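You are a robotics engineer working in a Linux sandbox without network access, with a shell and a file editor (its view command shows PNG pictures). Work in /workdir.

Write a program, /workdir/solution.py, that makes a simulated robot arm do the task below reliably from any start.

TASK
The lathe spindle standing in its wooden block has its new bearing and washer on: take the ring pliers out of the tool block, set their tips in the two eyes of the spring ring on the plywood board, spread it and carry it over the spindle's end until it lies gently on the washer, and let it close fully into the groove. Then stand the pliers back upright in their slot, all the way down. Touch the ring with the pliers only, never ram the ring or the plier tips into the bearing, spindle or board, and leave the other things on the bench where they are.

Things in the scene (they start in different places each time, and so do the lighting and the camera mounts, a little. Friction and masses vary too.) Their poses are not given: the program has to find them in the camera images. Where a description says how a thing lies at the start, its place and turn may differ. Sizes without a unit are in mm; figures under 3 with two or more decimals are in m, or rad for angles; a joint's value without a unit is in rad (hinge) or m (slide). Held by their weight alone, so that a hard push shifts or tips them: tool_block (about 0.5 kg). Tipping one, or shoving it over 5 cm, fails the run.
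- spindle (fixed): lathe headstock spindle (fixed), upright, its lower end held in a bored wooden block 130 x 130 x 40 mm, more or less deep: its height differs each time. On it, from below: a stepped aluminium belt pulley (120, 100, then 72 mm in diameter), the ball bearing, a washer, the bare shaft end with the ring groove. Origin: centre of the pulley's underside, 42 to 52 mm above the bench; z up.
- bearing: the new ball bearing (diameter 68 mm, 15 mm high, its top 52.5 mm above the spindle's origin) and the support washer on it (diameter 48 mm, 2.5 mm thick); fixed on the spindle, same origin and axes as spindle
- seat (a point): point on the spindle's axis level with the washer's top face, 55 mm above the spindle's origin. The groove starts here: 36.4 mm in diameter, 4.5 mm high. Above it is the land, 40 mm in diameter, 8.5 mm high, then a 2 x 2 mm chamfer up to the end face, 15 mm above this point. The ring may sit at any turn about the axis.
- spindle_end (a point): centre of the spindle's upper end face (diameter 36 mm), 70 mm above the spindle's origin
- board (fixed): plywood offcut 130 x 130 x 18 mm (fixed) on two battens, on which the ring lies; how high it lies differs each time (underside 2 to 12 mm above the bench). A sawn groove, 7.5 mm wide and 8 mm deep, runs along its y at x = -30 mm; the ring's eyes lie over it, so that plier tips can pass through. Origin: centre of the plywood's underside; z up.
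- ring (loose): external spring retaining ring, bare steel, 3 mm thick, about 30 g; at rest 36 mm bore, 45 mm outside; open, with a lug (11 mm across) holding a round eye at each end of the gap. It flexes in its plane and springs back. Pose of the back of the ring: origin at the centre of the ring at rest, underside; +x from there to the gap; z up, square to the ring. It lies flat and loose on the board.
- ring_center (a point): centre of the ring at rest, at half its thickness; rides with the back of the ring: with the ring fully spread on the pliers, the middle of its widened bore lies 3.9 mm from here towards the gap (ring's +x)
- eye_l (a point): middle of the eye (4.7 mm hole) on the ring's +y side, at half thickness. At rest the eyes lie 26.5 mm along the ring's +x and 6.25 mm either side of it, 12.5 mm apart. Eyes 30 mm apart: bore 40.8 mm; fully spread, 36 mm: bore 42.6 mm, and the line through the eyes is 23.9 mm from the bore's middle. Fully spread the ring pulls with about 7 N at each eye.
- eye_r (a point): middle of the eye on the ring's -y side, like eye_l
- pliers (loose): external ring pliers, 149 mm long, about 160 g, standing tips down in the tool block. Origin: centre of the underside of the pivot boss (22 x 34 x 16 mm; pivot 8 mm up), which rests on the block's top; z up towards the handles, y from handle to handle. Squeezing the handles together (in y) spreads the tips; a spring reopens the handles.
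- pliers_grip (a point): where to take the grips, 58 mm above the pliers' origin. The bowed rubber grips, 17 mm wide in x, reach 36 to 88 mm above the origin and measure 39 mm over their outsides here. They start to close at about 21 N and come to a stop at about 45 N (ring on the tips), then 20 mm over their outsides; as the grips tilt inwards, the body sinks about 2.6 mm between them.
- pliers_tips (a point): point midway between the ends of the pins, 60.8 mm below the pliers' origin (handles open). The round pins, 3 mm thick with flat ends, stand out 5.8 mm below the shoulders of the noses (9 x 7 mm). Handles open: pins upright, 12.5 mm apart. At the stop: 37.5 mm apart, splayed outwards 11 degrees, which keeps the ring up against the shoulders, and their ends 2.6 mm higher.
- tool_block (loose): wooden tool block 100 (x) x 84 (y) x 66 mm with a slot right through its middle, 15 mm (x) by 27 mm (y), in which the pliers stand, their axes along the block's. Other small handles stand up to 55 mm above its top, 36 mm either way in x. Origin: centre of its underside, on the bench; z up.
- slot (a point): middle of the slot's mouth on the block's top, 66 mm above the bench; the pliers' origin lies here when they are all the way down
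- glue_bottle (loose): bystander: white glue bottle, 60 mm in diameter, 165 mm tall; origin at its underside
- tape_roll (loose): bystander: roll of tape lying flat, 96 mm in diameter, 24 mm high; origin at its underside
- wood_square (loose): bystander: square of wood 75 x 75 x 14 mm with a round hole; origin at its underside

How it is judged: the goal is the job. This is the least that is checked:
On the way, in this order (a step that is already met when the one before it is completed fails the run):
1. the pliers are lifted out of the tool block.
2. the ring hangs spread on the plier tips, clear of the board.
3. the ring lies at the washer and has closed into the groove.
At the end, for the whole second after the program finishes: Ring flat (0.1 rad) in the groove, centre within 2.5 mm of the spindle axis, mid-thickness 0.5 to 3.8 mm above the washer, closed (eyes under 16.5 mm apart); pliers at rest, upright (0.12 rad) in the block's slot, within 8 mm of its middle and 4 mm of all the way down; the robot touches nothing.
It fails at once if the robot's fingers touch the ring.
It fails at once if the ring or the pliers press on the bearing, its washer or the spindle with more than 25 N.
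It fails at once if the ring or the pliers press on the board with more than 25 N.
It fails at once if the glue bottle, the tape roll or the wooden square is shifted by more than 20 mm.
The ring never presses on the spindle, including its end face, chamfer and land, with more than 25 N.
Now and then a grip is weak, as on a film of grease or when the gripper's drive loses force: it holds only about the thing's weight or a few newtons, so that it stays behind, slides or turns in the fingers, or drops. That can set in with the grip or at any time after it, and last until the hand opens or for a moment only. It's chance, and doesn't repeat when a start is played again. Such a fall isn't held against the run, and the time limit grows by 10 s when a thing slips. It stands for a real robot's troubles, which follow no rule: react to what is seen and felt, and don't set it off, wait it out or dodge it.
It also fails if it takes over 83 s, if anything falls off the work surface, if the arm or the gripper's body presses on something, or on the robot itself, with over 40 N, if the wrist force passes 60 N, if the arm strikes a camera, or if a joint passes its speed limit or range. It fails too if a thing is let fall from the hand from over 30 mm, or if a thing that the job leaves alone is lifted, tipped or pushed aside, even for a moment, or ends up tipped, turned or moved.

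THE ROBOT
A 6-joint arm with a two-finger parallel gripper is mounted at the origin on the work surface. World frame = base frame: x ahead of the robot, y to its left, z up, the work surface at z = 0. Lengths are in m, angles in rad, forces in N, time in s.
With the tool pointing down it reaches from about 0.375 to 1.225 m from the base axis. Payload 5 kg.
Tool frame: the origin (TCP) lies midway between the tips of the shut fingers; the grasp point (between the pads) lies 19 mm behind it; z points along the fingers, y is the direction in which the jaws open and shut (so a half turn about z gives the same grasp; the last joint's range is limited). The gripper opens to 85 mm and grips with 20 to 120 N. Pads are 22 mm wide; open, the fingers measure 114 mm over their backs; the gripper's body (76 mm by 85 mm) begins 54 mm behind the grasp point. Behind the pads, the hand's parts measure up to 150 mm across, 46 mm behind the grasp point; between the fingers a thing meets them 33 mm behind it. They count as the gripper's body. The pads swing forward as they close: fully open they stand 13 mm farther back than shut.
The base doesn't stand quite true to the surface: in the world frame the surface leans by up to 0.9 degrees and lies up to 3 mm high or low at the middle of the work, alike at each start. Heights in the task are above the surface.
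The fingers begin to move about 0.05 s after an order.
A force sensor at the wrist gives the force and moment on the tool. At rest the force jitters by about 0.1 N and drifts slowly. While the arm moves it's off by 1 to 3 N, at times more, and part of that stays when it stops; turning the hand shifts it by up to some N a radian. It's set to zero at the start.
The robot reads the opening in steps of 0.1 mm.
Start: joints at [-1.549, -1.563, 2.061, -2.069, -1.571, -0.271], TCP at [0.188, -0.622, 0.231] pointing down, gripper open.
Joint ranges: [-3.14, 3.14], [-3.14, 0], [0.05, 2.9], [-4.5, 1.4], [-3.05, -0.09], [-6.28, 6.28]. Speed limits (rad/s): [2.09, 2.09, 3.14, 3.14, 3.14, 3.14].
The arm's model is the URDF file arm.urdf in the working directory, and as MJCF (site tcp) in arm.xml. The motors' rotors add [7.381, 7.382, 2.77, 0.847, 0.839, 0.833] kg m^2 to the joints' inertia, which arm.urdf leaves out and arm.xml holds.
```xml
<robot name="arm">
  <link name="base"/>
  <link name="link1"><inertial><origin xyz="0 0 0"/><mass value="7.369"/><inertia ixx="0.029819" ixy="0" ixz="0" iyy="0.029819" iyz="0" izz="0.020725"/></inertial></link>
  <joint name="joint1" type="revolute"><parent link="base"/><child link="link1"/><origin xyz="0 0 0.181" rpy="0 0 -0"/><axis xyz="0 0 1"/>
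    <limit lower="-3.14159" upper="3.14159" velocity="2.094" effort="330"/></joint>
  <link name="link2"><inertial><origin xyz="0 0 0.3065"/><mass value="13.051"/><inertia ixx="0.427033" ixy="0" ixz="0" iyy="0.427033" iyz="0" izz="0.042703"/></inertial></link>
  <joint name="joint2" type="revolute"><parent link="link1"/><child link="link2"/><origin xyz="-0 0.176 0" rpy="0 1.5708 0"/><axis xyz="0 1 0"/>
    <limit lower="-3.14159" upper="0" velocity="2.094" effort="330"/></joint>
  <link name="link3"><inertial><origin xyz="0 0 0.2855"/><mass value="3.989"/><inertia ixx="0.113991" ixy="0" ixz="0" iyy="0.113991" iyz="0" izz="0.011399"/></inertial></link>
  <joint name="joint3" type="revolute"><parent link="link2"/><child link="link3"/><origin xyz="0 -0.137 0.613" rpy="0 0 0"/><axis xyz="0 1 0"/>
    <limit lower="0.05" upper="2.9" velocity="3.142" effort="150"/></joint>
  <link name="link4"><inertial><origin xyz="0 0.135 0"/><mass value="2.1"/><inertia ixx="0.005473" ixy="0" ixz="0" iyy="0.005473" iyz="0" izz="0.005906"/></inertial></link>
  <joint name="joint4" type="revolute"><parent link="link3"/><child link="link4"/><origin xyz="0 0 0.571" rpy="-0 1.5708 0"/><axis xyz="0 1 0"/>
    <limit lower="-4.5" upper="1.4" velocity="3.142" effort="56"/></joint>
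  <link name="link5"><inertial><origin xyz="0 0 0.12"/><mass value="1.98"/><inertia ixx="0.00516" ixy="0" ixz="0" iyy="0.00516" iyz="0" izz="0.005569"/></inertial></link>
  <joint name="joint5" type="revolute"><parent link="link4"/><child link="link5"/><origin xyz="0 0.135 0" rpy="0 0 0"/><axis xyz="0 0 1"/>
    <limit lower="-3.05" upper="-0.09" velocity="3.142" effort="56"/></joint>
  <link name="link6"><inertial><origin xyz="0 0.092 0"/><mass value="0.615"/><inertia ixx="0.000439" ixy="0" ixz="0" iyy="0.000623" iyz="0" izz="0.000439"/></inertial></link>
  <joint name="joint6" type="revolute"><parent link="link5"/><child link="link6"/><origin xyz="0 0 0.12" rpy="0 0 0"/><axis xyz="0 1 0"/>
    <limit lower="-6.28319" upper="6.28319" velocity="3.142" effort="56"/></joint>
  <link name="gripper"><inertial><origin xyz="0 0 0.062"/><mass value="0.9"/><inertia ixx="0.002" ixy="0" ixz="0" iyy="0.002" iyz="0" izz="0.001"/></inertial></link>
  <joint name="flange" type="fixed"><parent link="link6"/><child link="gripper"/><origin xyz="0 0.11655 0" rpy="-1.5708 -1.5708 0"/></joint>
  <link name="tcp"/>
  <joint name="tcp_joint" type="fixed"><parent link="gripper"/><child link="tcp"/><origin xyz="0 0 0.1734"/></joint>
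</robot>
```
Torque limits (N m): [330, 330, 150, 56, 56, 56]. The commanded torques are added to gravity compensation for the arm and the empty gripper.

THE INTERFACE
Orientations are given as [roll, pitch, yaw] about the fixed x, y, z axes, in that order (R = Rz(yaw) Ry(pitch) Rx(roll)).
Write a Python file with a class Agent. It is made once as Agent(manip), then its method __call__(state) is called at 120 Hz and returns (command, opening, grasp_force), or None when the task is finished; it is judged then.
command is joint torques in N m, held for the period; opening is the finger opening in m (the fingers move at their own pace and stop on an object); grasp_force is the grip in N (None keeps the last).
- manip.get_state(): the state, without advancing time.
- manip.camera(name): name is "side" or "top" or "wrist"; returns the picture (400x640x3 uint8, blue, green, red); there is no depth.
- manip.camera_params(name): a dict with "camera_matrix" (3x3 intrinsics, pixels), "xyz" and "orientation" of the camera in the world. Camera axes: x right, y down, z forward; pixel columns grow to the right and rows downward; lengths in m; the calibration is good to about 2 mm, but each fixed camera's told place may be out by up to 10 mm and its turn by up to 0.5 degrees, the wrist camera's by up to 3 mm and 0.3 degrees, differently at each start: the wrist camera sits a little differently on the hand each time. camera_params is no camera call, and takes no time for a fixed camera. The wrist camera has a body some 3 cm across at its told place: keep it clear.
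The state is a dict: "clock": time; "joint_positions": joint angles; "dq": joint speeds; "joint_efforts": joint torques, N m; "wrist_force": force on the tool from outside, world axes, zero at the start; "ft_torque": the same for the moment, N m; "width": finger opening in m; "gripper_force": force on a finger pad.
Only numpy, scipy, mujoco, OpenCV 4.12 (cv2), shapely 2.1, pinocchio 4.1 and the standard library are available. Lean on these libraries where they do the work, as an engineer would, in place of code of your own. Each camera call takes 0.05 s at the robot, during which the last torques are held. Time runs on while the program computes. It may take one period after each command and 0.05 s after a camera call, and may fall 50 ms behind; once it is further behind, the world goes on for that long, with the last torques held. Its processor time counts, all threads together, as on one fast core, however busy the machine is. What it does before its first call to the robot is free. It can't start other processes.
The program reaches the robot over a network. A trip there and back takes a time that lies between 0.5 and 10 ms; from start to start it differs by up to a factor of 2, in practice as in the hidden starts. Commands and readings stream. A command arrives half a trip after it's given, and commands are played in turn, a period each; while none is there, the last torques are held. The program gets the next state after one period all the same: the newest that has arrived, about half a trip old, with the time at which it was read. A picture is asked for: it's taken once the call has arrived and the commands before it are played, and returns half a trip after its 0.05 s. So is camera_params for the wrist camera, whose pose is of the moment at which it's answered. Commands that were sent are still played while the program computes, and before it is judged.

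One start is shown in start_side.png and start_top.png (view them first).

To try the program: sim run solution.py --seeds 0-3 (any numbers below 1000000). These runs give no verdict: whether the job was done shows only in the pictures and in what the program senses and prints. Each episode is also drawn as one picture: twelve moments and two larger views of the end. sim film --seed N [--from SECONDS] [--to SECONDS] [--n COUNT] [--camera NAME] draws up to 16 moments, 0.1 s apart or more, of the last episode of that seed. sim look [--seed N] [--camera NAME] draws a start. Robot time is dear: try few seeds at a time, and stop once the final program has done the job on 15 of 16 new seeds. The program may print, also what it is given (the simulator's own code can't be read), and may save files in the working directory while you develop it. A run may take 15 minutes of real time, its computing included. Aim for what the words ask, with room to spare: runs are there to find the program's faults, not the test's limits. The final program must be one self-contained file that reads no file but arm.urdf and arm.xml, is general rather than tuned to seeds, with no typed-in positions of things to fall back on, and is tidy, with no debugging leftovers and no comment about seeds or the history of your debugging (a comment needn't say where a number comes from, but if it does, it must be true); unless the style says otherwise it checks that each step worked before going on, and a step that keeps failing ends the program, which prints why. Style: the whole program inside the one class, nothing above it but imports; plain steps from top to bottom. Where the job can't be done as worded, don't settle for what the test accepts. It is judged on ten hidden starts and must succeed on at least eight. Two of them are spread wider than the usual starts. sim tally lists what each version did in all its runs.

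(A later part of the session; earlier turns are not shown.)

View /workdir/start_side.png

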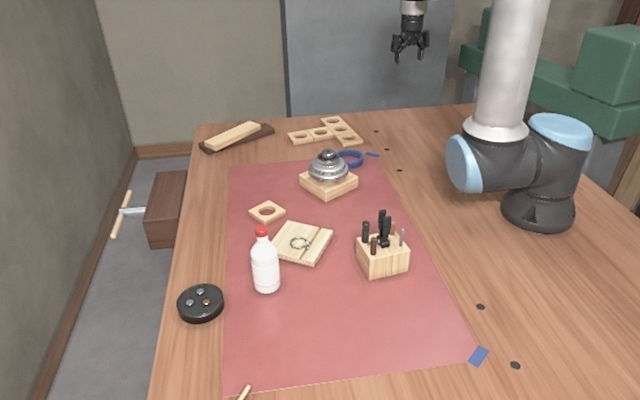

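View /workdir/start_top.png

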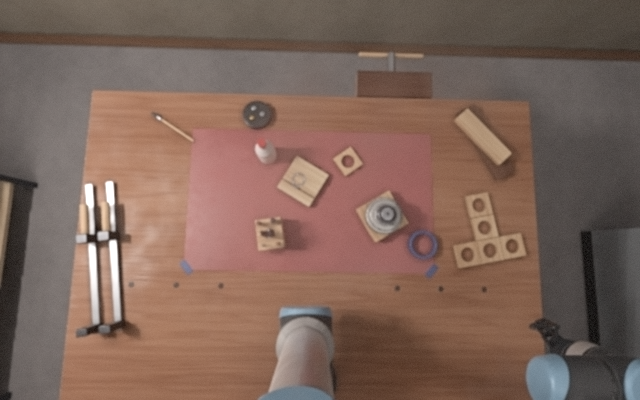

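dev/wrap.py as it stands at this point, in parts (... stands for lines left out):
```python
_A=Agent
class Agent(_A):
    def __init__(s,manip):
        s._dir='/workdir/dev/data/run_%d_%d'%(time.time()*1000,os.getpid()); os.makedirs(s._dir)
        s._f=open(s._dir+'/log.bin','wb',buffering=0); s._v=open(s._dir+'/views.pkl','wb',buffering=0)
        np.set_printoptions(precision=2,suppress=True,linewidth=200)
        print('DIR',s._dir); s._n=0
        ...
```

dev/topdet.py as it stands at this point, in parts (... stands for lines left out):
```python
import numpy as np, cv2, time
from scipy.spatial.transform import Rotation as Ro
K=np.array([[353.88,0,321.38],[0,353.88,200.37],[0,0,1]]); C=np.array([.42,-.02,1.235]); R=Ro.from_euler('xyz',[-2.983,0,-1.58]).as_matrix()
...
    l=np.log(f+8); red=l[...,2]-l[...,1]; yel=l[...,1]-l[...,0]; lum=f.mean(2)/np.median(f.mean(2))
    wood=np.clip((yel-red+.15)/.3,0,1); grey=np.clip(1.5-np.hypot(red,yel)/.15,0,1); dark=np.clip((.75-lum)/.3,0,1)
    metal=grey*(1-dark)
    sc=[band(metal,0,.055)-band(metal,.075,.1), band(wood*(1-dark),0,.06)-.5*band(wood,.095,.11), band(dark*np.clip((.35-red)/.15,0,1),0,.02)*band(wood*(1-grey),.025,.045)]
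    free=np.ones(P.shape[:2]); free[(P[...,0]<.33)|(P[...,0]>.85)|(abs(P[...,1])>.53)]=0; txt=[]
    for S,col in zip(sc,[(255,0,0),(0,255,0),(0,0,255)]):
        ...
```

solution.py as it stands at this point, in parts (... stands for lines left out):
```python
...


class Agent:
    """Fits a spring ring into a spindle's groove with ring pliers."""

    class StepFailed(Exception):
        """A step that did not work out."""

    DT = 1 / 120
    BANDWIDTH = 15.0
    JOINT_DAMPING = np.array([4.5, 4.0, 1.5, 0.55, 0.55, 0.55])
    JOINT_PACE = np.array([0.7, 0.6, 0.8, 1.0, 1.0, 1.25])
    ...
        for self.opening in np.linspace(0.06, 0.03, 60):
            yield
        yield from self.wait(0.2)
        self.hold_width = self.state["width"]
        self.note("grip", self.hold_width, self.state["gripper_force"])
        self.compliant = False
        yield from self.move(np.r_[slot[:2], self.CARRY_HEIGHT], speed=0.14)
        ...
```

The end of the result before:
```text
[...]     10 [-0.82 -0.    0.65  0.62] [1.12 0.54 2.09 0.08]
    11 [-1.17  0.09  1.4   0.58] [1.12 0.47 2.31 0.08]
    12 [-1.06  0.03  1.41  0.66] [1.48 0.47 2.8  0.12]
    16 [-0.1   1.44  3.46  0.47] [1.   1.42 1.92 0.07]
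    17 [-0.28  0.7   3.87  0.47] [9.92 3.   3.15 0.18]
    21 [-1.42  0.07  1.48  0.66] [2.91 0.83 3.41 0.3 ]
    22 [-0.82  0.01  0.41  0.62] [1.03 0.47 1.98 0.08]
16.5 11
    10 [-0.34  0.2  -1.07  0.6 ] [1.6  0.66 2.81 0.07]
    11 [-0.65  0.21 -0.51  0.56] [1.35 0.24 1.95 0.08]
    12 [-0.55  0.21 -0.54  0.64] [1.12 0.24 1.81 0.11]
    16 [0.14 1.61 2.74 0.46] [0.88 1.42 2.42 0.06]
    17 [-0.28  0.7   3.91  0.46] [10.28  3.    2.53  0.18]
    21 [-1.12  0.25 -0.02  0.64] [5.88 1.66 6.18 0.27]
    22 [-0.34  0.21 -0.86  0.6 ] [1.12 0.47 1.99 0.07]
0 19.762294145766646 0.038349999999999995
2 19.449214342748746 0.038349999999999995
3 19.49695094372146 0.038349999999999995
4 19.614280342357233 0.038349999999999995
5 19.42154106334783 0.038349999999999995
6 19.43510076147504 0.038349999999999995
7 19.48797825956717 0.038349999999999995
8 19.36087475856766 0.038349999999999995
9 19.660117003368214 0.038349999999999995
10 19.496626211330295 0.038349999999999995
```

```bash
cd /workdir; cp solution.py dev/v1.py; cat > solution.py <<'E'
import cv2
import mujoco
import numpy as np
from scipy.optimize import least_squares
from scipy.spatial.transform import Rotation


class Agent:
    """Fits a spring ring into a spindle's groove with ring pliers.

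    The job is a generator that yields once per control period; read it from job() downwards.
    The top camera finds the things roughly, the wrist camera measures them, and heights are felt.
    A flat thing's pose is [x, y, z, yaw]. The wrist camera is on the hand's +x side, and so is
    the ring when it is on the pliers.
    """

    class StepFailed(Exception):
        """A step did not work; the message says why."""

    # Control
    DT = 1 / 120
    BANDWIDTH = 15.0
    JOINT_DAMPING = np.array([4.5, 4.0, 1.5, 0.55, 0.55, 0.55])
    MEAN_JOINT_SPEED = np.array([0.7, 0.6, 0.8, 1.0, 1.0, 1.2])
    UP = np.array([0.0, 0.0, 1.0])
    CARRY_HEIGHT = 0.295     # of the TCP; the plier tips then clear the glue bottle

    # Gripper
    SHUT = 0.005             # opening ordered while holding, so that an empty hand shows
    HOLD_FORCE = 20.0        # leaves the handles open
    SQUEEZE_FORCE = 60.0     # takes them to their stop
    HANDLE_TRAVEL = 0.0213   # change of the opening between the two

    # Things
    BLOCK_HEIGHT = 0.066
    GRIP_DEPTH = 0.018       # the grips are taken this far behind the TCP
    GRIP_TO_BOSS = 0.058
    GRIP_TO_TIPS = 0.1188
    PIN_LENGTH = 0.0058
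    RING_PLANE = 0.002       # height of the ring's outline, as seen, above its underside
    RING_THICKNESS = 0.003
    EYES_AT_REST = 0.0265    # from the line through the eyes to the middle of the bore
    EYES_SPREAD = 0.0239
    END_TO_WASHER = 0.015

    def __init__(self, manip):
        self.manip = manip
        self.model = mujoco.MjModel.from_xml_path("arm.xml")
        self.model.opt.gravity[:] = 0
        self.data = mujoco.MjData(self.model)
        self.state = manip.get_state()

        self.q_goal = np.array(self.state["joint_positions"])
        self.position, self.rotation = self.hand_pose(self.q_goal)
        self.recent_goals = [self.q_goal] * 4
        self.speed_errors = [np.zeros(6)] * 3
        self.load_torque = np.zeros(6)
        self.in_contact = False
        self.pausing = False
        self.push = 0.0
        self.opening, self.grip_force = 0.085, self.HOLD_FORCE

        told = manip.camera_params("wrist")
        self.lens = np.array(told["camera_matrix"])
        self.mount = (self.rotation.T @ (told["xyz"] - self.position),
                      self.rotation.T @ Rotation.from_euler("xyz", told["orientation"]).as_matrix())

        self.spindle_end = self.ring = self.slot = None   # in the world
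        self.tips = None         # between the ends of the pins, handles open, in the hand's frame
        self.bore = None         # underside of the spread ring's middle, from the tips
        self.hold_width = None
        self.squeezing = False
        self.loosened_at = None  # where the hand was when the squeeze gave way
        self.ring_on_tips = self.ring_fitted = False
        self.steps = self.job()

    def __call__(self, state):
        self.state = state
        if self.squeezing and self.loosened_at is None and not 0.008 < state["width"] < 0.024:
            self.loosened_at = self.position.copy()
        try:
            next(self.steps)
        except StopIteration:
            return None
        except self.StepFailed as reason:
            self.report(f"giving up: {reason}")
            return None
        return self.torques(), self.opening, self.grip_force

    def report(self, message):
        print(f"{self.state['clock']:.1f} s: {message}")

    # ------------------------------------------------------------------ the job

    def job(self):
        yield from self.survey()
        for _ in range(3):
            try:
                yield from self.take_pliers()
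                yield from self.set_tips_in_eyes()
                yield from self.spread_and_lift_ring()
                yield from self.lay_ring_on_washer()
                yield from self.close_ring()
            except self.StepFailed as reason:
                self.report(f"backing out: {reason}")
                yield from self.put_ring_down()
            yield from self.return_pliers()
            if self.ring_fitted:
                self.report("done: the ring is in its groove and the pliers are in their slot")
                return
            yield from self.find_ring_again()
        raise self.StepFailed("the ring could not be fitted in three tries")

    def survey(self):
        """Try the top camera's best guesses for each thing until the wrist camera confirms one."""
        points, scores = yield from self.score_top_view()
        free = (points[..., 0] > 0.33) & (points[..., 0] < 0.85) & (abs(points[..., 1]) < 0.53)
        for name, measure in (("spindle", self.measure_spindle), ("ring", self.measure_ring),
                              ("pliers", self.measure_block)):
            untried = free.copy()
            for _ in range(3):
                place = points[np.unravel_index((scores[name] * untried).argmax(), free.shape)][:2]
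                distance = np.linalg.norm(points[..., :2] - place, axis=2)
                if (yield from measure(place)):
                    free &= distance > 0.09
                    break
                untried &= distance > 0.05
            else:
                raise self.StepFailed(f"no {name} found")

    def measure_spindle(self, place):
        """Sight the hole in the spindle's end from several sides, which also calibrates the camera's mount."""
        end = np.r_[place, 0.117]
        heading = np.arctan2(place[1], place[0]) - 0.3
        view = yield from self.look_at(end, (0.08, 0.024, 0.12), heading - 1.2)
        pulley, score = self.search(view, self.greyness, self.pulley_shape, np.r_[place, 0.065, 0],
                                    size=0.07, reach=0.04, step=0.002)
        if score < 0.6:
            return False
        end[:2] = pulley[:2]
        sightings, mount = [], self.mount
        for spot, turn, pitch, roll in [
                (None, -1.2, 0, 0), ((0.01, 0, 0.09), -1.2, 0, 0), ((0.06, -0.06, 0.08), -0.6, 0, -0.45),
                ((0, 0, 0.14), 0, -0.3, 0), ((0.06, 0.1, 0.08), 0.6, 0, 0.45), ((0.01, 0, 0.09), 1.2, 0, 0),
                ((0.06, -0.06, 0.08), 0.9, 0, -0.4), ((0.06, 0.1, 0.08), -0.3, 0, 0.4)]:
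            if spot:
                view = yield from self.look_at(end, spot, heading + turn, pitch, roll)
            hole, score = self.search(view, self.darkness, self.hole_shape, np.r_[end, 0], size=0.009, reach=0.01)
            hole, quality = self.fit([view], self.hole_shape, hole, free=[0, 1], size=0.009)
            if score > 0.6 and quality > 0.85:
                sighting = (view["hand"], self.project(view, hole[:3]))
                new_end, new_mount, pixel_error = self.calibrate(sightings + [sighting], end)
                if pixel_error < 0.35:
                    sightings, end, mount = sightings + [sighting], new_end, new_mount
            if len(sightings) == 6:
                break
        if len(sightings) < 4:
            return False
        self.spindle_end, self.mount = end, mount
        return True

    def measure_ring(self, place):
        """Find the lying ring near a place, with a picture from either side for its height."""
        centre = np.r_[place, 0.02]
        for turn in (-0.3, 0.6):
            heading = np.arctan2(place[1], place[0]) + turn
            left = yield from self.look_at(centre, (0.04, 0, 0.205), heading, roll=0.4)
            ring, score = self.search(left, self.greyness, self.ring_shape, np.r_[centre, 0], size=0.034,
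                                      reach=0.12, step=0.0015, turns=np.arange(0, 2 * np.pi, 0.2))
            if score < 0.5:
                continue
            right = yield from self.look_at(ring[:3], (0.04, 0, 0.205), heading, roll=-0.4)
            again, _ = self.search(right, self.greyness, self.ring_shape, ring, size=0.034, reach=0.03)
            ring[:3] = self.triangulate([left, right], [ring[:3], again[:3]])
            ring, quality = self.fit([left, right], self.ring_shape, ring, free=[0, 1, 2, 3], size=0.036)
            if quality > 0.75 and -0.012 < ring[2] < 0.045:
                self.ring = ring
                return True
        return False

    def measure_block(self, place):
        """Measure the tool block from straight above. True if the pliers stand in its slot."""
        top, yaw = np.r_[place, self.BLOCK_HEIGHT], 0.0 if self.slot is None else self.slot[3]
        for _ in range(2):
            view = yield from self.look_at(top, np.r_[self.mount[0][:2], 0.14], yaw)
            grips, score = self.search(view, self.blackness, self.grips_shape, np.r_[top[:2], 0.125, 0],
                                       size=0.026, reach=0.035, turns=np.arange(-np.pi / 2, np.pi / 2, 0.08))
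            block, support = max((self.fit_block_top(view, np.r_[grips[:2], self.BLOCK_HEIGHT, grips[3] + turn])
                                  for turn in (-0.15, 0, 0.15)), key=lambda found: found[1])
            if (score > 0.65 and support > 0.55 and abs(block[2] - self.BLOCK_HEIGHT) < 0.011
                    and np.linalg.norm(grips[:2] - block[:2]) < 0.008):
                self.slot = block
                return True
            top[:2], yaw = grips[:2], grips[3]
        return False

    def take_pliers(self):
        slot = self.slot[:3]
        self.opening, self.loosened_at = 0.06, None
        self.tips = (self.GRIP_TO_TIPS - self.GRIP_DEPTH) * self.UP
        yield from self.move(np.r_[slot[:2], self.position[2]], self.pointing_down(self.slot[3]))
        yield from self.move(slot + (self.GRIP_TO_BOSS - self.GRIP_DEPTH) * self.UP)
        yield from self.grip()
        for _ in range(3):
            if not 0.035 < self.state["width"] < 0.041 or self.state["gripper_force"] < 12:
                self.report("the grip on the pliers feels wrong")
                yield from self.regrip()
                continue
            self.hold_width = self.state["width"]
            if (yield from self.lift_off()):
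                return
        raise self.StepFailed("the pliers would not come out of the block")

    def set_tips_in_eyes(self):
        """Find the tips beside the ring, by touch and by eye, then feel them into the eyes."""
        yaw, ground = self.ring[3] + np.pi, self.ring[2] - self.RING_PLANE
        beside = np.r_[self.ring[:2], ground] - self.pointing_down(yaw)[:, 0] * (self.EYES_AT_REST + 0.017)
        if not (yield from self.carry_over(beside, yaw)):
            raise self.StepFailed("the pliers have shifted in the fingers")
        touching, _ = self.hand_for(beside, yaw)
        yield from self.move(touching + 0.007 * self.UP)
        height = yield from self.feel_down(touching[2], spare=0.005)
        if abs(height - touching[2]) > 0.0045:
            raise self.StepFailed("the tips did not meet the board where expected")
        self.tips[2] += height - touching[2]

        # Backing off towards the camera keeps plain wood behind the noses and their shadow away.
        sight = self.rotation @ (self.mount[0] - self.tips)
        for rise in (0.03, 0.018):
            yield from self.move(touching + sight * rise / sight[2])
            view = yield from self.look()
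            tips, tips_quality = self.fit_noses(view)
            ring, ring_quality = self.fit([view], self.ring_shape, self.ring, free=[0, 1, 3], size=0.036)
            if tips_quality > 0.85 and ring_quality > 0.75:
                break
        else:
            raise self.StepFailed("the tips and the ring could not be seen clearly")
        if np.linalg.norm(tips - self.tips) > 0.004:
            self.tips = tips
            raise self.StepFailed("the pliers have turned in the fingers")
        self.tips, self.ring, yaw = tips, ring, ring[3] + np.pi

        eyes = np.r_[ring[:2], ground + self.RING_THICKNESS] - self.pointing_down(yaw)[:, 0] * self.EYES_AT_REST
        seated, rotation = self.hand_for(eyes - self.PIN_LENGTH * self.UP, yaw)
        self.ring_on_tips = True
        if not (yield from self.feel_into(seated, rotation, start=0.009, short=0.0035, sidestep=0.0007)):
            raise self.StepFailed("the pins did not enter the eyes")

    def spread_and_lift_ring(self):
        for _ in range(3):
            if not (yield from self.squeeze()):
                self.report("the handles did not reach their stop")
                yield from self.regrip()
                continue
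            underside = self.hand_height() - (self.ring[2] - self.RING_PLANE) - self.tips[2]
            if (yield from self.lift_off()):
                break
        else:
            raise self.StepFailed("the ring could not be spread and lifted")

        yield from self.move(self.position + 0.012 * self.UP)
        view = yield from self.look()
        self.check_pliers(view)
        position, rotation = view["hand"]
        tips, axes = position + rotation @ self.tips, rotation @ self.pliers_tilt()
        expected = np.r_[tips + axes @ [self.EYES_SPREAD, 0, underside - self.RING_PLANE], self.ring[3]]
        ring, _ = self.search(view, self.greyness, self.spread_ring_shape, expected, size=0.03, reach=0.004)
        ring, quality = self.fit([view], self.spread_ring_shape, ring, free=[0, 1], size=0.03,
                                 window=lambda u, v: u < 0.012)
        if quality < 0.8 or np.linalg.norm(ring - expected) > 0.0035:
            raise self.StepFailed("the ring does not hang spread on the tips")
        self.bore = axes.T @ (ring[:3] - tips) + self.RING_PLANE * self.UP

    def lay_ring_on_washer(self):
        washer, yaw = self.spindle_end - self.END_TO_WASHER * self.UP, self.ring[3] + np.pi
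        yield from self.carry_over(washer, yaw, self.bore)
        if self.loosened_at is not None:
            raise self.StepFailed("the squeeze gave way with the ring in the air")
        lying, rotation = self.hand_for(washer, yaw, self.bore)
        reached = yield from self.feel_into(lying, rotation, start=self.END_TO_WASHER + 0.006, short=0.004,
                                            sidestep=0.002)
        if self.loosened_at is not None:
            # A ring that snapped shut around the land still has the pins in its eyes.
            reached = self.loosened_at[2] < lying[2] + self.END_TO_WASHER - 0.002
        if not reached:
            raise self.StepFailed("the ring did not go down over the spindle's end")

    def close_ring(self):
        """Let the handles open; they only open fully once the ring has closed into the groove."""
        drift = -(self.EYES_AT_REST - self.EYES_SPREAD) * self.rotation[:2, 0]
        for _ in range(3):
            yield from self.press(0.3, 2.0)
            if (yield from self.relax(drift)):
                break
            self.report("the handles did not open under a firm grip")
            yield from self.regrip()
            yield from self.squeeze(drift)
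            washer = self.spindle_end - self.END_TO_WASHER * self.UP
            yield from self.feel_down(self.hand_for(washer, self.ring[3] + np.pi, self.bore)[0][2], spare=0.004)
        else:
            raise self.StepFailed("the ring did not close into the groove")
        self.ring_on_tips, self.ring_fitted = False, True
        yield from self.withdraw_tips()

    def return_pliers(self):
        bottom = self.slot[:3] - (self.GRIP_TO_TIPS - self.GRIP_TO_BOSS) * self.UP
        for _ in range(3):
            if not self.holds_pliers():
                break
            yield from self.carry_over(bottom, self.slot[3])
            standing, rotation = self.hand_for(bottom, self.slot[3])
            if (yield from self.feel_into(standing, rotation, start=0.068, short=0.005, sidestep=0.0025, speed=0.035)):
                yield from self.press(0.25, 1.0)
                yield from self.release(0.06)
                break
        else:
            raise self.StepFailed("the pliers would not go down into their slot")
        yield from self.move(np.r_[self.position[:2], max(self.position[2], self.BLOCK_HEIGHT + 0.14)])
        self.opening, self.grip_force, self.squeezing = 0.085, self.HOLD_FORCE, False
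        if not (yield from self.measure_block(self.slot[:2])):
            raise self.StepFailed("the pliers are not standing in their slot")

    # ------------------------------------------------------------------ recovering

    def put_ring_down(self):
        """Whatever may be on the tips goes back to where the ring was picked up."""
        if not (self.ring_on_tips and self.holds_pliers()):
            return
        self.ring_on_tips, yaw = False, self.ring[3] + np.pi
        eyes = self.ring[:3] - self.RING_PLANE * self.UP - self.pointing_down(yaw)[:, 0] * self.EYES_AT_REST
        if np.linalg.norm(self.position[:2] - eyes[:2]) > 0.03:
            yield from self.carry_over(eyes, yaw)
            touching, rotation = self.hand_for(eyes, yaw)
            yield from self.move(touching + 0.015 * self.UP, rotation)
        yield from self.feel_down(self.hand_for(eyes, yaw)[0][2], spare=0.005)
        yield from self.relax()
        yield from self.withdraw_tips()

    def find_ring_again(self):
        for place in (self.ring, self.loosened_at):
            if place is not None and (yield from self.measure_ring(place[:2])):
                return
        raise self.StepFailed("the ring is lost, or lies where it cannot be picked up")

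    def regrip(self):
        """Open the hand a little and close it again while the pliers stand on something."""
        if self.squeezing:
            yield from self.relax()
        yield from self.release(self.state["width"] + 0.005)
        yield from self.grip()

    # ------------------------------------------------------------------ handling the pliers

    def holds_pliers(self):
        return self.opening < 0.045 and self.state["width"] > self.SHUT + 0.003

    def grip(self):
        self.in_contact, self.grip_force = True, self.HOLD_FORCE
        while self.opening > 0.02 and self.state["gripper_force"] < 12:
            self.opening -= 0.045 * self.DT
            yield
        self.opening = self.SHUT
        yield from self.wait(0.25)

    def release(self, width):
        self.in_contact, self.push, self.opening = True, 0.0, self.state["width"]
        while self.opening < width:
            self.opening += 0.045 * self.DT
            yield
        yield from self.wait(0.1)

    def squeeze(self, drift=0.0):
        """Spread the tips. True if the handles are at their stop."""
        self.opening = self.state["width"]
        yield from self.press(0.1, 0.7)
        self.grip_force = self.SQUEEZE_FORCE
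        yield from self.work_handles(self.hold_width - self.HANDLE_TRAVEL, 0.7, drift)
        self.opening = self.SHUT
        yield from self.press(0.25, 0.7)
        self.squeezing, self.loosened_at = True, None
        return self.state["width"] < 0.022 and self.state["gripper_force"] > 0.8 * self.SQUEEZE_FORCE

    def relax(self, drift=0.0):
        """Let the tips close. True if the handles are open again and still held."""
        self.squeezing = False
        yield from self.work_handles(self.hold_width, 2.0, drift)
        yield from self.press(0.1, 2.0)
        self.opening, self.grip_force = self.SHUT, self.HOLD_FORCE
        yield from self.press(0.2, 2.0)
        return self.state["width"] > 0.035 and self.state["gripper_force"] > 12

    def work_handles(self, width, force, drift):
        """Take the fingers slowly to a width while the tips stay pressed down.

        The hand moves sideways by `drift` over a full opening stroke. Stops if the handles don't follow.
        """
        start, first = self.position[:2].copy(), self.state["width"]
        for self.opening in np.linspace(first, width, 2 + round(abs(width - first) / 0.014 / self.DT)):
            if self.state["gripper_force"] < 10:
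                return
            self.position[:2] = start + drift * (self.opening - first) / self.HANDLE_TRAVEL
            yield from self.press(self.DT, force)

    def lift_off(self):
        """Lift a little and see if the pliers came along. If not, go back down and grip them afresh."""
        standing = np.r_[self.position[:2], self.hand_height()]
        yield from self.move(standing + 0.008 * self.UP, speed=0.016)
        tips = self.fit_pliers((yield from self.look()), may_turn=False)
        if tips[2] - self.tips[2] < 0.0045 and self.state["gripper_force"] > 12:
            return True
        self.report("the pliers stayed behind or are held too weakly")
        self.tips[2] += (yield from self.feel_down(standing[2], spare=0.0)) - standing[2]
        yield from self.regrip()
        return False

    def withdraw_tips(self):
        for _ in range(3):
            if not self.holds_pliers() or (yield from self.lift_off()):
                return
        raise self.StepFailed("the pliers would not lift off the ring")

    def carry_over(self, target, yaw, point=(0, 0, 0)):
        """Carry a point of the pliers to high above a target. True if they kept their place in the hand."""
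        steady = True
        yield from self.move(np.r_[self.position[:2], self.CARRY_HEIGHT])
        for _ in range(3):
            if not self.holds_pliers():
                break
            position, rotation = self.hand_for(target, yaw, point)
            yield from self.move(np.r_[position[:2], self.CARRY_HEIGHT], rotation)
            if self.check_pliers((yield from self.look())):
                break
            steady = False
        if not self.holds_pliers():
            raise self.StepFailed("the pliers have dropped out of the hand")
        return steady

    def check_pliers(self, view):
        """True if the pliers sit in the hand as believed; otherwise the belief is corrected."""
        tips = self.fit_pliers(view)
        if not self.holds_pliers() or not self.is_slip(tips - self.tips):
            return True
        self.report(f"the tips have moved in the hand by {np.round((tips - self.tips) * 1000)} mm")
        self.tips = tips
        return False

    @staticmethod
    def is_slip(shift):
        return np.linalg.norm(shift / [0.0025, 0.004, 0.005], axis=-1) > 1

    def pliers_tilt(self):
        """The pliers' axes in the hand's frame; a lean too small to tell from an offset counts as none."""
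        lean = np.array([-self.tips[1], self.tips[0], 0]) / self.GRIP_TO_TIPS
        return Rotation.from_rotvec(lean * (np.linalg.norm(lean) > 0.025)).as_matrix()

    def hand_for(self, target, yaw, point=(0, 0, 0)):
        """The hand pose that holds the pliers upright with a point, given from their tips, at the target."""
        upright = self.pointing_down(yaw)
        rotation = upright @ self.pliers_tilt().T
        return target - upright @ point - rotation @ self.tips, rotation

    # ------------------------------------------------------------------ outlines, as signed distances

    @staticmethod
    def pulley_shape(u, v):
        return np.hypot(u, v) - 0.06

    @staticmethod
    def hole_shape(u, v):
        return np.hypot(u, v) - 0.0045

    @staticmethod
    def ring_shape(u, v):
        band = np.maximum(abs(np.hypot(u, v) - 0.02025) - 0.00225, np.minimum(0.0025 - abs(v), u))
        lugs = abs(np.hypot(u - 0.0265, abs(v) - 0.00625) - 0.003925) - 0.001575
        return np.minimum(band, lugs)

    @staticmethod
    def spread_ring_shape(u, v):
        return abs(np.hypot(u, v) - 0.02355) - 0.00225

    @staticmethod
    def grips_shape(u, v):
        return np.maximum(abs(u) - 0.0095, abs(v) - 0.019)

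    @staticmethod
    def noses_shape(u, v, half_spacing=0.00625):
        """The ends of the two noses as the wrist camera sees them; they hide the pins."""
        noses = []
        for middle in (-half_spacing, half_spacing):
            flank = middle + 0.0035 + (0.0045 - u) * (0.0275 + middle) / 0.076
            noses.append(np.maximum(u - 0.0045, np.maximum(middle - 0.0035 - v, v - flank)))
        return np.minimum(*noses)

    @staticmethod
    def pliers_edges(splay):
        """Points on the held pliers' silhouette, from their grip point, and their outward normals."""
        boss = [((10.7, -14.5, 58), (10.7, -11, 58), (1, 0, 0)), ((10.7, 12, 58), (10.7, 14.5, 58), (1, 0, 0)),
                ((9, -16, 42), (-1, -16, 42), (0, -1, 0)), ((10.7, -16, 55), (10.7, -16, 45), (0, -1, 0)),
                ((8, 16, 58), (-6, 16, 58), (0, 1, 0))]
        edges, pivot = [(np.linspace(a, b, 4), normal) for a, b, normal in boss], np.array([0, 0, 50])
        for y in (-6.25, 6.25):
            turn = Rotation.from_euler("x", -np.sign(y) * splay)
            for a, b, normal in [((4.5, y - 2, 113), (4.5, y + 2, 113), (1, 0, 0)),
                                 ((4.5, y - 3.5, 110), (4.5, y - 3.5, 97), (0, -1, 0)),
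                                 ((3.5, y + 3.5, 113), (-2, y + 3.5, 113), (0, 1, 0))]:
                edges.append((turn.apply(np.linspace(a, b, 4) - pivot) + pivot, turn.apply(normal)))
        points, normals = zip(*edges)
        return np.vstack(points) / 1000, np.repeat(normals, 4, axis=0)

    # ------------------------------------------------------------------ seeing

    @staticmethod
    def darkness(colour):
        return -colour.mean(-1)

    @staticmethod
    def greyness(colour):
        return -np.log((colour[..., 2] + 8) / (colour[..., 0] + 8)).clip(0, 0.35)

    @staticmethod
    def blackness(colour):
        return -(colour[..., 2] - colour[..., 0]).clip(5, 35) - 0.2 * colour.mean(-1).clip(60, 130)

    @staticmethod
    def steeliness(colour):
        """High on the pliers' dark steel, low on wood and on the mat."""
        return np.log(colour[..., 1] + 20) - 2 * np.log(colour[..., 2] + 20)

    def pause(self):
        """Send a torque that can be held while a picture is taken and worked on."""
        yield from self.wait(0.15)
        self.pausing = True
        yield
        self.pausing = False

    def look(self):
        yield from self.pause()
        return {"image": self.manip.camera("wrist"), "lens": self.lens,
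                "hand": self.hand_pose(self.state["joint_positions"])}

    def look_at(self, target, spot, yaw, pitch=0.0, roll=0.0):
        """Take a picture with the target at the given spot of the hand's frame."""
        rotation = self.pointing_down(yaw, pitch, roll)
        yield from self.move(target - rotation @ spot, rotation)
        return (yield from self.look())

    def score_top_view(self):
        """A grid of points over the bench, and how much each looks like the place of each thing."""
        told = self.manip.camera_params("top")
        yield from self.pause()
        view = {"image": self.manip.camera("top"), "lens": np.array(told["camera_matrix"]),
                "camera": (np.array(told["xyz"]), Rotation.from_euler("xyz", told["orientation"]).as_matrix())}
        step = 0.004
        points = np.stack(np.broadcast_arrays(np.arange(0.25, 0.95, step)[:, None],
                                              np.arange(-0.62, 0.62, step), 0.06), -1)
        colour = cv2.GaussianBlur(self.sample(view, points), (0, 0), 0.7)
        blue, green, red = np.moveaxis(np.log(colour + 8), -1, 0)
        redness, yellowness = red - green, green - blue
        light = colour.mean(2) / np.median(colour.mean(2))
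        wood = np.clip((yellowness - redness + 0.15) / 0.3, 0, 1)
        grey = np.clip(1.5 - np.hypot(redness, yellowness) / 0.15, 0, 1)
        dark = np.clip((0.75 - light) / 0.3, 0, 1)
        metal, black = grey * (1 - dark), dark * np.clip((0.28 - redness) / 0.15, 0, 1)

        def mean_around(feature, inner, outer):
            axis = np.arange(-int(outer / step), int(outer / step) + 1) * step
            radius = np.hypot(axis[:, None], axis)
            kernel = ((radius >= inner) & (radius <= outer)).astype(np.float32)
            return cv2.filter2D(feature, -1, kernel / kernel.sum())

        return points, {
            "spindle": mean_around(metal, 0, 0.055) - mean_around(metal, 0.075, 0.1),
            "ring": mean_around(wood * (1 - dark), 0, 0.06) - 0.5 * mean_around(wood, 0.095, 0.11),
            "pliers": mean_around(black, 0, 0.02) * mean_around(wood * (1 - grey), 0.025, 0.045)}

    def camera_pose(self, view, mount=None):
        if "camera" in view:
            return view["camera"]
        (position, rotation), (offset, turn) = view["hand"], mount or self.mount
        return position + rotation @ offset, rotation @ turn

    def project(self, view, points, mount=None):
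        origin, axes = self.camera_pose(view, mount)
        pixels = (points - origin) @ (axes @ view["lens"].T)
        return pixels[..., :2] / pixels[..., 2:]

    def sample(self, view, points):
        """The picture's colours at a 2-D array of points in space."""
        return cv2.remap(view["image"].astype(np.float32), self.project(view, points).astype(np.float32), None,
                         cv2.INTER_LINEAR, borderMode=cv2.BORDER_REPLICATE)

    @staticmethod
    def unturn(x, y, yaw):
        return x * np.cos(yaw) + y * np.sin(yaw), y * np.cos(yaw) - x * np.sin(yaw)

    def plane_points(self, pose, u, v):
        x, y = self.unturn(u, v, -pose[3])
        return pose[:3] + np.stack([x, y, 0 * x], -1)

    def plane_coordinates(self, pose, origin, rays):
        points = origin + rays * (pose[2] - origin[2]) / rays[:, 2:] - pose[:3]
        return self.unturn(points[:, 0], points[:, 1], pose[3])

    def search(self, view, feature, shape, guess, size, reach, step=0.001, turns=(0.0,), window=None):
        """The best match of a level shape within reach of a guessed pose, and its correlation."""
        half, spare = round(size / step), round(reach / step)
        axis = np.arange(-half - spare, half + spare + 1) * step
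        image = feature(self.sample(view, self.plane_points(guess, axis[:, None], axis)))
        axis = axis[spare:-spare]
        best = (guess, -1.0)
        for turn in turns:
            u, v = self.unturn(axis[:, None], axis, turn)
            template = np.clip(0.5 - shape(u, v) / 0.002, 0, 1).astype(np.float32)
            mask = window(u, v).astype(np.float32) if window else None
            scores = np.nan_to_num(cv2.matchTemplate(image, template, cv2.TM_CCOEFF_NORMED, mask=mask), posinf=0)
            row, column = np.unravel_index(scores.argmax(), scores.shape)
            if scores[row, column] > best[1]:
                place = self.plane_points(guess, (row - spare) * step, (column - spare) * step)
                best = (np.r_[place, guess[3] + turn], scores[row, column])
        return best

    def fit(self, views, shape, guess, free, size, window=None):
        """Refine the free entries of a level shape's pose until the pictures' colours best predict it.

        Entries after the yaw are passed on to the shape. Returns the pose and a quality up to 1.
        """
        def misfit(values):
            pose[free] = values
            parts = []
            for origin, rays, colours, pixel_size in patches:
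                cover = np.tanh(shape(*self.plane_coordinates(pose, origin, rays), *pose[4:]) / pixel_size)
                cover = (cover - cover.mean()) / (cover.std() + 1e-9)
                parts.append(cover - colours @ (colours.T @ cover))
            return np.concatenate(parts)

        pose = np.array(guess, float)
        for _ in range(2):
            patches = []
            for view in views:
                origin, axes = self.camera_pose(view)
                corners = self.project(view, pose[:3] + size * np.array([[1, 1, 0], [1, -1, 0], [-1, 1, 0], [-1, -1, 0]]))
                low, high = np.clip([corners.min(0), corners.max(0)], 0, view["image"].shape[1::-1]).astype(int)
                rows, columns = np.mgrid[low[1]:high[1], low[0]:high[0]].reshape(2, -1)
                rays = np.c_[columns, rows, np.ones(len(rows))] @ (axes @ np.linalg.inv(view["lens"])).T
                u, v = self.plane_coordinates(pose, origin, rays)
                distance = shape(u, v, *pose[4:])
                near = (distance < 0.004) & (window(u, v) if window else True)
                if (near & (distance < 0)).sum() < 15:
                    return pose, 0.0
                colour = view["image"][rows[near], columns[near]].astype(float)
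                colours = np.linalg.qr(np.c_[np.ones(len(colour)), colour, colour[:, :2] / (colour[:, 2:] + 8)])[0]
                patches.append((origin, rays[near], colours, np.linalg.norm(pose[:3] - origin) / view["lens"][0, 0]))
            scale = np.array([0.001, 0.001, 0.001, 0.04, 0.001])[free]
            result = least_squares(misfit, pose[free], x_scale=scale, max_nfev=8, ftol=1e-4)
            pose[free] = result.x
        return pose, np.sqrt(max(0.0, 1 - np.mean(result.fun ** 2)))

    def triangulate(self, views, points):
        """Where the lines of sight through the given points, one for each view, meet."""
        rays = [point - self.camera_pose(view)[0] for view, point in zip(views, points)]
        across = [np.eye(3) - np.outer(ray, ray) / (ray @ ray) for ray in rays]
        return np.linalg.solve(sum(across), sum(matrix @ point for matrix, point in zip(across, points)))

    def calibrate(self, sightings, point):
        """The point and the camera mount that explain the sightings, and the pixel error left."""
        def mount(x):
            return self.mount[0] + x[3:6], self.mount[1] @ Rotation.from_rotvec(x[6:]).as_matrix()

        def misfit(x):
            errors = [self.project({"hand": hand, "lens": self.lens}, point + x[:3], mount(x)) - pixel
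                      for hand, pixel in sightings]
            return np.r_[np.ravel(errors), 0.12 * x / np.repeat([0.02, 0.002, 0.004], 3)]

        result = least_squares(misfit, np.zeros(9), x_scale=0.001, method="lm")
        return point + result.x[:3], mount(result.x), np.sqrt(np.mean(result.fun[:-9] ** 2))

    def fit_block_top(self, view, pose):
        """Fit the block's top face to the picture's edges; also the share of its outline that fits."""
        normals = np.repeat([[1.0, 0], [-1, 0], [0, 1], [0, -1]], 30, axis=0)
        outline = (normals + normals[:, ::-1] * np.tile(np.linspace(-0.9, 0.9, 30), 4)[:, None]) * [0.05, 0.042]
        origin = self.camera_pose(view)[0]

        def misfit(candidate):
            return ((np.c_[self.plane_coordinates(candidate, origin, rays)] - outline) * normals).sum(1)

        for reach in (0.007, 0.003, 0.002):
            lines = outline[:, None] + normals[:, None] * np.arange(-reach, reach + 1e-6, 0.00025)[:, None]
            points = self.plane_points(pose, lines[..., 0], lines[..., 1])
            colour = np.log(cv2.GaussianBlur(self.sample(view, points), (0, 0), sigmaX=2, sigmaY=0.5) + 8)
            slope = np.gradient(colour, axis=1)
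            strength = np.linalg.norm(slope, axis=2) + 4 * np.linalg.norm(slope[..., 1:] - slope[..., :1], axis=2)
            rays = points[np.arange(len(points)), strength.argmax(1)] - origin
            result = least_squares(misfit, pose, x_scale=[0.001, 0.001, 0.005, 0.02], loss="cauchy",
                                   f_scale=reach / 6, max_nfev=15)
            pose = result.x
        return pose, np.mean(abs(result.fun) < 0.0006)

    def fit_noses(self, view):
        """The tips in the hand's frame, finely, given their depth; and the quality of the fit."""
        def window(u, v):
            return (u > -0.001) & (u < 0.009)

        position, rotation = view["hand"]
        shoulders = position + rotation @ (self.tips - self.PIN_LENGTH * self.UP)
        noses = np.r_[shoulders, np.arctan2(rotation[1, 0], rotation[0, 0])]
        noses, _ = self.search(view, self.steeliness, self.noses_shape, noses, size=0.016, reach=0.006,
                               step=0.0005, window=window)
        noses, quality = self.fit([view], self.noses_shape, np.r_[noses, 0.00625], free=[0, 1, 4], size=0.018,
                                  window=window)
        return self.tips + rotation.T @ (noses[:3] - shoulders), quality

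    def fit_pliers(self, view, may_turn=True):
        """The tips in the hand's frame, roughly, however the pliers have slid or turned in the fingers."""
        squeezed = np.clip((self.hold_width - self.state["width"]) / self.HANDLE_TRAVEL, 0, 1)
        points, normals = self.pliers_edges(0.19 * squeezed)
        points[:, 2] += 0.0047 * squeezed
        in_hand = dict(view, hand=(np.zeros(3), np.eye(3)))
        best = np.array([-self.tips[1] / self.GRIP_TO_TIPS, self.tips[0] / self.GRIP_TO_TIPS,
                         np.linalg.norm(self.tips + self.GRIP_DEPTH * self.UP) - self.GRIP_TO_TIPS])
        for spans, counts, gap in [((0.045, 0.3, 0.024), (7, 51, 13), 0.0014), ((0.015, 0.025, 0.006), (7, 11, 13), 0.0008),
                                   ((0.004, 0.006, 0.0015), (5, 7, 7), 0.0008)]:
            axes = [np.linspace(-span, span, count) for span, count in zip(spans, counts)]
            if not may_turn:
                axes[1] = np.zeros(1)
            trials = best + np.stack(np.meshgrid(*axes), -1).reshape(-1, 3)   # roll, pitch, slide
            turns = Rotation.from_rotvec(trials * [1, 1, 0]).as_matrix()
            shifts = (trials[:, 2:] - self.GRIP_DEPTH) * self.UP
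            probes = np.r_[points - gap * normals, points + gap * normals] @ turns.transpose(0, 2, 1) + shifts[:, None]
            inside, outside = np.split(self.steeliness(self.sample(in_hand, probes)), 2, axis=1)
            tips = self.GRIP_TO_TIPS * turns[:, :, 2] + shifts
            winner = np.argmax(np.tanh(2 * (inside - outside)).mean(1) - 0.04 * self.is_slip(tips - self.tips))
            best = trials[winner]
        return tips[winner]

    # ------------------------------------------------------------------ moving

    @staticmethod
    def pointing_down(yaw, pitch=0.0, roll=0.0):
        return (Rotation.from_euler("ZX", [yaw, np.pi]) * Rotation.from_euler("yx", [pitch, roll])).as_matrix()

    def wait(self, seconds):
        for _ in range(round(seconds / self.DT)):
            yield

    def move(self, position, rotation=None, speed=0.45):
        """Move the hand smoothly, on an arc about the base so as to keep clear of it."""
        self.in_contact, self.push = False, 0.0
        start, end = (np.array([np.hypot(p[0], p[1]), np.arctan2(p[1], p[0]), p[2]]) for p in (self.position, position))
        first = self.rotation
        turn = Rotation.from_matrix((first if rotation is None else rotation) @ first.T).as_rotvec()

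        def pose(share):
            radius, bearing, height = start + share * (end - start)
            return (np.array([radius * np.cos(bearing), radius * np.sin(bearing), height]),
                    Rotation.from_rotvec(share * turn).as_matrix() @ first)

        path = [self.q_goal]
        for share in np.linspace(0.1, 1, 10):
            path.append(self.solve_joints(*pose(share), path[-1]))
        slowest = 10 * np.max(abs(np.diff(path, axis=0)) / self.MEAN_JOINT_SPEED)
        distance = np.linalg.norm(position - self.position)
        seconds = max(0.35, distance / speed, 2.2 * np.sqrt(distance), slowest, 1.15 * np.sqrt(slowest))
        for t in np.linspace(0, 1, round(seconds / self.DT) + 1)[1:]:
            self.position, self.rotation = pose(t ** 3 * (10 - 15 * t + 6 * t ** 2))
            self.q_goal = self.solve_joints(self.position, self.rotation, self.q_goal)
            yield

    def feel_down(self, expected, spare, speed=0.01):
        """Sink until something is touched, at most `spare` below the expected height; returns the height."""
        forces = []
        for _ in range(24):
            forces.append(self.state["wrist_force"][2])
            yield
        self.in_contact, pace = True, 0.0
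        while self.position[2] > expected - spare and self.holds_pliers():
            braking = 0.008 + 4 * max(0.0, self.position[2] - expected - 0.002)
            pace = min(speed, braking, pace + 0.08 * self.DT)
            self.position = self.position - pace * self.DT * self.UP
            self.q_goal = self.solve_joints(self.position, self.rotation, self.q_goal)
            yield
            lag, force = self.hand_height() - self.position[2], self.state["wrist_force"][2] - np.mean(forces)
            if lag > 0.001 or (lag > 0.00015 + 0.012 * pace and force > 1.0):
                break
        return self.hand_height()

    def feel_into(self, goal, rotation, start, short, sidestep, speed=0.01):
        """Feel down to a goal from `start` above it, stepping aside if stopped more than `short` early."""
        for x, y in ((0, 0), (1, 0), (-1, 0), (0, 1), (0, -1)):
            above = goal + start * self.UP + sidestep * rotation @ [x, y, 0]
            yield from self.move(above, rotation)
            height = yield from self.feel_down(goal[2], spare=0.005, speed=speed)
            if not self.holds_pliers() or (self.squeezing and self.loosened_at is not None):
                return False
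            if height < goal[2] + short:
                return True
            self.report(f"stopped {1000 * (height - goal[2]):.1f} mm short")
            yield from self.move(above, speed=0.05)
        return False

    def press(self, seconds, force):
        """Press down with a set force, letting the hand's height follow what it rests on."""
        self.in_contact, self.push = True, force
        for _ in range(round(seconds / self.DT)):
            self.position = self.position + 7 * self.DT * (self.hand_height() - self.position[2]) * self.UP
            self.q_goal = self.solve_joints(self.position, self.rotation, self.q_goal)
            yield

    # ------------------------------------------------------------------ the arm

    def hand_pose(self, q):
        self.data.qpos[:] = q
        mujoco.mj_kinematics(self.model, self.data)
        return self.data.site_xpos[0].copy(), self.data.site_xmat[0].reshape(3, 3).copy()

    def hand_height(self):
        return self.hand_pose(self.state["joint_positions"])[0][2]

    def jacobian(self):
        """At the joint angles last given to the model."""
        jacobian = np.zeros((6, 6))
        mujoco.mj_comPos(self.model, self.data)
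        mujoco.mj_jacSite(self.model, self.data, jacobian[:3], jacobian[3:], 0)
        return jacobian

    def solve_joints(self, position, rotation, q):
        for _ in range(2):
            now, turned = self.hand_pose(q)
            error = np.r_[position - now, Rotation.from_matrix(rotation @ turned.T).as_rotvec()]
            q = q + np.clip(np.linalg.solve(self.jacobian(), error), -0.4, 0.4)
        return q

    def torques(self):
        """Computed torque. The load is learnt only in free motion, so the arm yields in contact."""
        goals = self.recent_goals = self.recent_goals[1:] + [self.q_goal]
        speed = (goals[2] - goals[0]) / (2 * self.DT)
        acceleration = (goals[3] - 2 * goals[2] + goals[1]) / self.DT ** 2
        error = goals[1] - self.state["joint_positions"]
        # Smoothing the speed error keeps the loop from exciting the arm's 30 Hz resonance.
        self.speed_errors = [speed - self.state["dq"]] + self.speed_errors[:2]
        speed_error = np.array([0.6, 0.25, 0.15]) @ self.speed_errors

        self.data.qpos[:], self.data.qvel[:] = self.state["joint_positions"], speed
        mujoco.mj_forward(self.model, self.data)
        steady = self.load_torque - self.push * self.jacobian()[2]
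        if self.pausing:
            return steady
        spring, drive = np.zeros(6), np.zeros(6)
        mujoco.mj_mulM(self.model, self.data, spring, self.BANDWIDTH ** 2 * error)
        mujoco.mj_mulM(self.model, self.data, drive, acceleration + 1.6 * self.BANDWIDTH * speed_error)
        if not self.in_contact:
            self.load_torque = self.load_torque + 3 * self.DT * spring
        return steady + spring + drive + self.data.qfrc_bias + self.JOINT_DAMPING * speed
E
cat > dev/wrap.py <<'E'

import pickle, time, os
_A=Agent
def _f(x):
    if isinstance(x,tuple): return ' '.join(_f(y) for y in x)
    if isinstance(x,(bool,np.bool_)): return str(x)
    return str(np.round(np.array(x,float)*1e3,1))
class Agent(_A):
    def __init__(s,manip):
        s._dir='/workdir/dev/data/run_%d_%d'%(time.time()*1000,os.getpid()); os.makedirs(s._dir)
        s._f=open(s._dir+'/log.bin','wb',buffering=0); s._v=open(s._dir+'/views.pkl','wb',buffering=0); s._t=open(s._dir+'/trace.txt','w',buffering=1)
        np.set_printoptions(precision=2,suppress=True,linewidth=200)
        print('DIR',s._dir)
        super().__init__(manip)
    def note(s,*a): print('%.1f'%s.state['clock'],*a,file=s._t)
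    def report(s,m): s.note('REPORT',m); super().report(m)
    def search(s,view,feature,shape,*a,**k):
        r=super().search(view,feature,shape,*a,**k); s.note('search',shape.__name__,_f(r)); return r
    def fit(s,views,shape,*a,**k):
        r=super().fit(views,shape,*a,**k); s.note('fit',shape.__name__,_f(r)); return r
    def calibrate(s,*a):
        r=super().calibrate(*a); s.note('cal',_f(r[0]),_f(r[2])); return r
    def fit_block_top(s,*a):
        r=super().fit_block_top(*a); s.note('blocktop',_f(r)); return r
    def fit_noses(s,*a):
        r=super().fit_noses(*a); s.note('noses',_f(r)); return r
    def fit_pliers(s,*a,**k):
        r=super().fit_pliers(*a,**k); s.note('pliers',_f(r-s.tips),'bore',s.bore is not None and _f(s.bore)); return r
    def feel_down(s,e,*a,**k):
        r=yield from super().feel_down(e,*a,**k); s.note('feel',_f(r-e)); return r
    def look(s,*a,**k):
        v=yield from super().look(*a,**k)
        pickle.dump((s.state['clock'],v,{k:x for k,x in s.__dict__.items() if k in('mount','tips','ring','slot','spindle_end','bore','lens','state','hold_width')}),s._v)
        return v
    def __call__(s,st):
        r=super().__call__(st)
        p=s.hand_pose(st['joint_positions'])[0]; g=s.hand_pose(s.recent_goals[1])[0]
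        s._f.write(np.r_[st['clock'],p,g,st['wrist_force'],st['ft_torque'],st['width'],st['gripper_force'],s.opening,st['joint_positions']].tobytes())
        return r
E
cat > dev/go.sh <<'E'
#!/bin/bash
cd /workdir; cat solution.py dev/wrap.py $2 > dev/logged.py; sim run dev/logged.py --seeds $1 > dev/last.txt; grep -v -e DIR -e printed: dev/last.txt | sed 's/(forces smoothed.*limit)//'
awk '/^seed [0-9]+:/{s=$2; sub(":","",s)} /DIR/{print s,$2}' dev/last.txt | while read s d; do ln -sfn $d dev/data/s$s; done
E
sed -i 's/^import numpy as np, cv2, time/&/; s/band(dark\*np.clip((.35-red)/band(dark*np.clip((.28-red)/' dev/topdet.py; python3 dev/topdet.py | awk '{print $8}' | tr '\n' ' '; echo; dev/go.sh 1; cat dev/data/s1/trace.txt
```

```text
'0.16/0.03 '0.27/0.03 '0.11/0.05 '0.17/0.03 '0.16/0.07 '0.26/0.05 '0.05/0.04 '0.16/0.02 '0.16/0.03 '0.14/0.05 '0.13/0.01 '0.11/0.07 '0.22/0.02 '0.12/0.01 '0.23/0.01 '0.09/0.01 '0.35/0.02 '0.07/0.02 '0.36/0.03 '0.18/0.04 '0.14/0.01 '0.05/0.04 '0.15/0.02 '0.18/0.01 '0.11/0.05 '0.05/0.02 '0.14/0.02 '0.18/0.01 '0.22/0.07 '0.15/0.06 '0.15/0.01 '0.21/0.05 '0.22/0.02 '0.34/0.01 '0.03/0.02 '0.10/0.04 '0.07/0.01 '0.18/0.09 '0.08/0.01 '0.16/0.05 
seed 1: ran (42.11 s)
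  peaks : {'wrist_N': 3.83, 'joint_speed': 0.63}
    40.7 s: done: the ring is in its groove and the pliers are in their slot
seed 1 drawn, picture: /workdir/pics/film_18_1.png
1 run
2.4 search pulley_shape [614.  -2.  65.   0.] 968.0
2.4 search hole_shape [615.  -3. 117.   0.] 945.8
2.4 fit hole_shape [614.6  -2.5 117.    0. ] 986.0
2.4 cal [614.6  -2.5 117. ] 0.0
3.3 search hole_shape [614.6  -3.5 117.    0. ] 955.7
3.3 fit hole_shape [614.3  -3.  117.    0. ] 989.3
3.3 cal [614.4  -2.6 115.5] 10.2
4.3 search hole_shape [614.4  -1.6 115.5   0. ] 956.8
4.3 fit hole_shape [614.1  -1.8 115.5   0. ] 987.8
4.3 cal [613.2  -2.8 115.3] 6.1
5.5 search hole_shape [612.2  -2.8 115.3   0. ] 933.4
5.5 fit hole_shape [612.8  -2.3 115.3   0. ] 992.2
5.5 cal [613.4  -3.7 114.2] 16.1
6.7 search hole_shape [612.4  -3.7 114.2   0. ] 951.9
6.7 fit hole_shape [612.2  -3.6 114.2   0. ] 982.7
6.7 cal [613.4  -3.8 114. ] 19.1
7.7 search hole_shape [611.4  -4.8 114.    0. ] 958.1
7.7 fit hole_shape [611.4  -4.4 114.    0. ] 983.5
7.7 cal [613.4  -3.8 114. ] 27.1
9.0 search ring_shape [ 592.   259.5   20.  3000. ] 773.2
10.3 search ring_shape [ 593.1  253.3   20.  3000. ] 815.7
10.3 fit ring_shape [ 593.7  256.7   27.8 3026. ] 884.4
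12.1 search grips_shape [ 635.  -183.   125.    29.2] 893.6
12.1 blocktop [ 636.3 -181.4   64.5   42.3] 950.0
12.1 blocktop [ 636.3 -181.4   64.4   42.4] 941.7
12.1 blocktop [ 636.3 -181.4   64.3   42.7] 950.0
15.0 pliers [ 0.  -0.2  1.5] bore False
17.6 pliers [-1.8 -0.   1.5] bore False
19.4 feel 1.7
19.9 search noses_shape [ 558.4  257.7   59.7 -115.6] 966.4
19.9 fit noses_shape [ 558.9  257.6   59.7 -115.6    6.2] 977.0
19.9 noses [ -1.    0.1 102.5] 977.0
19.9 fit ring_shape [ 593.7  256.9   27.8 3028.3] 929.6
21.6 feel 0.0
24.1 pliers [ 0.   0.6 -2.5] bore False
24.7 pliers [ 0.2  0.6 -3. ] bore False
24.7 search spread_ring_shape [ 592.   257.    47.7 3028.3] 733.0
24.7 fit spread_ring_shape [ 591.8  256.8   47.7 3028.3] 960.1
26.9 pliers [ 0.   0.5 -2.5] bore [24.6  0.2 -0.2]
30.0 feel -0.3
32.8 pliers [  0.    1.  -18.5] bore [24.6  0.2 -0.2]
34.6 pliers [-0.6 -0.  -0.5] bore [24.6  0.2 -0.2]
38.4 feel -1.4
40.7 search grips_shape [ 636.3 -181.4  125.    29.2] 908.5
40.7 blocktop [ 636.3 -181.5   64.4   40.4] 908.3
40.7 blocktop [ 636.3 -181.5   64.4   40.5] 900.0
40.7 blocktop [ 636.3 -181.5   64.3   40.5] 900.0
40.7 REPORT done: the ring is in its groove and the pliers are in their slot
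```

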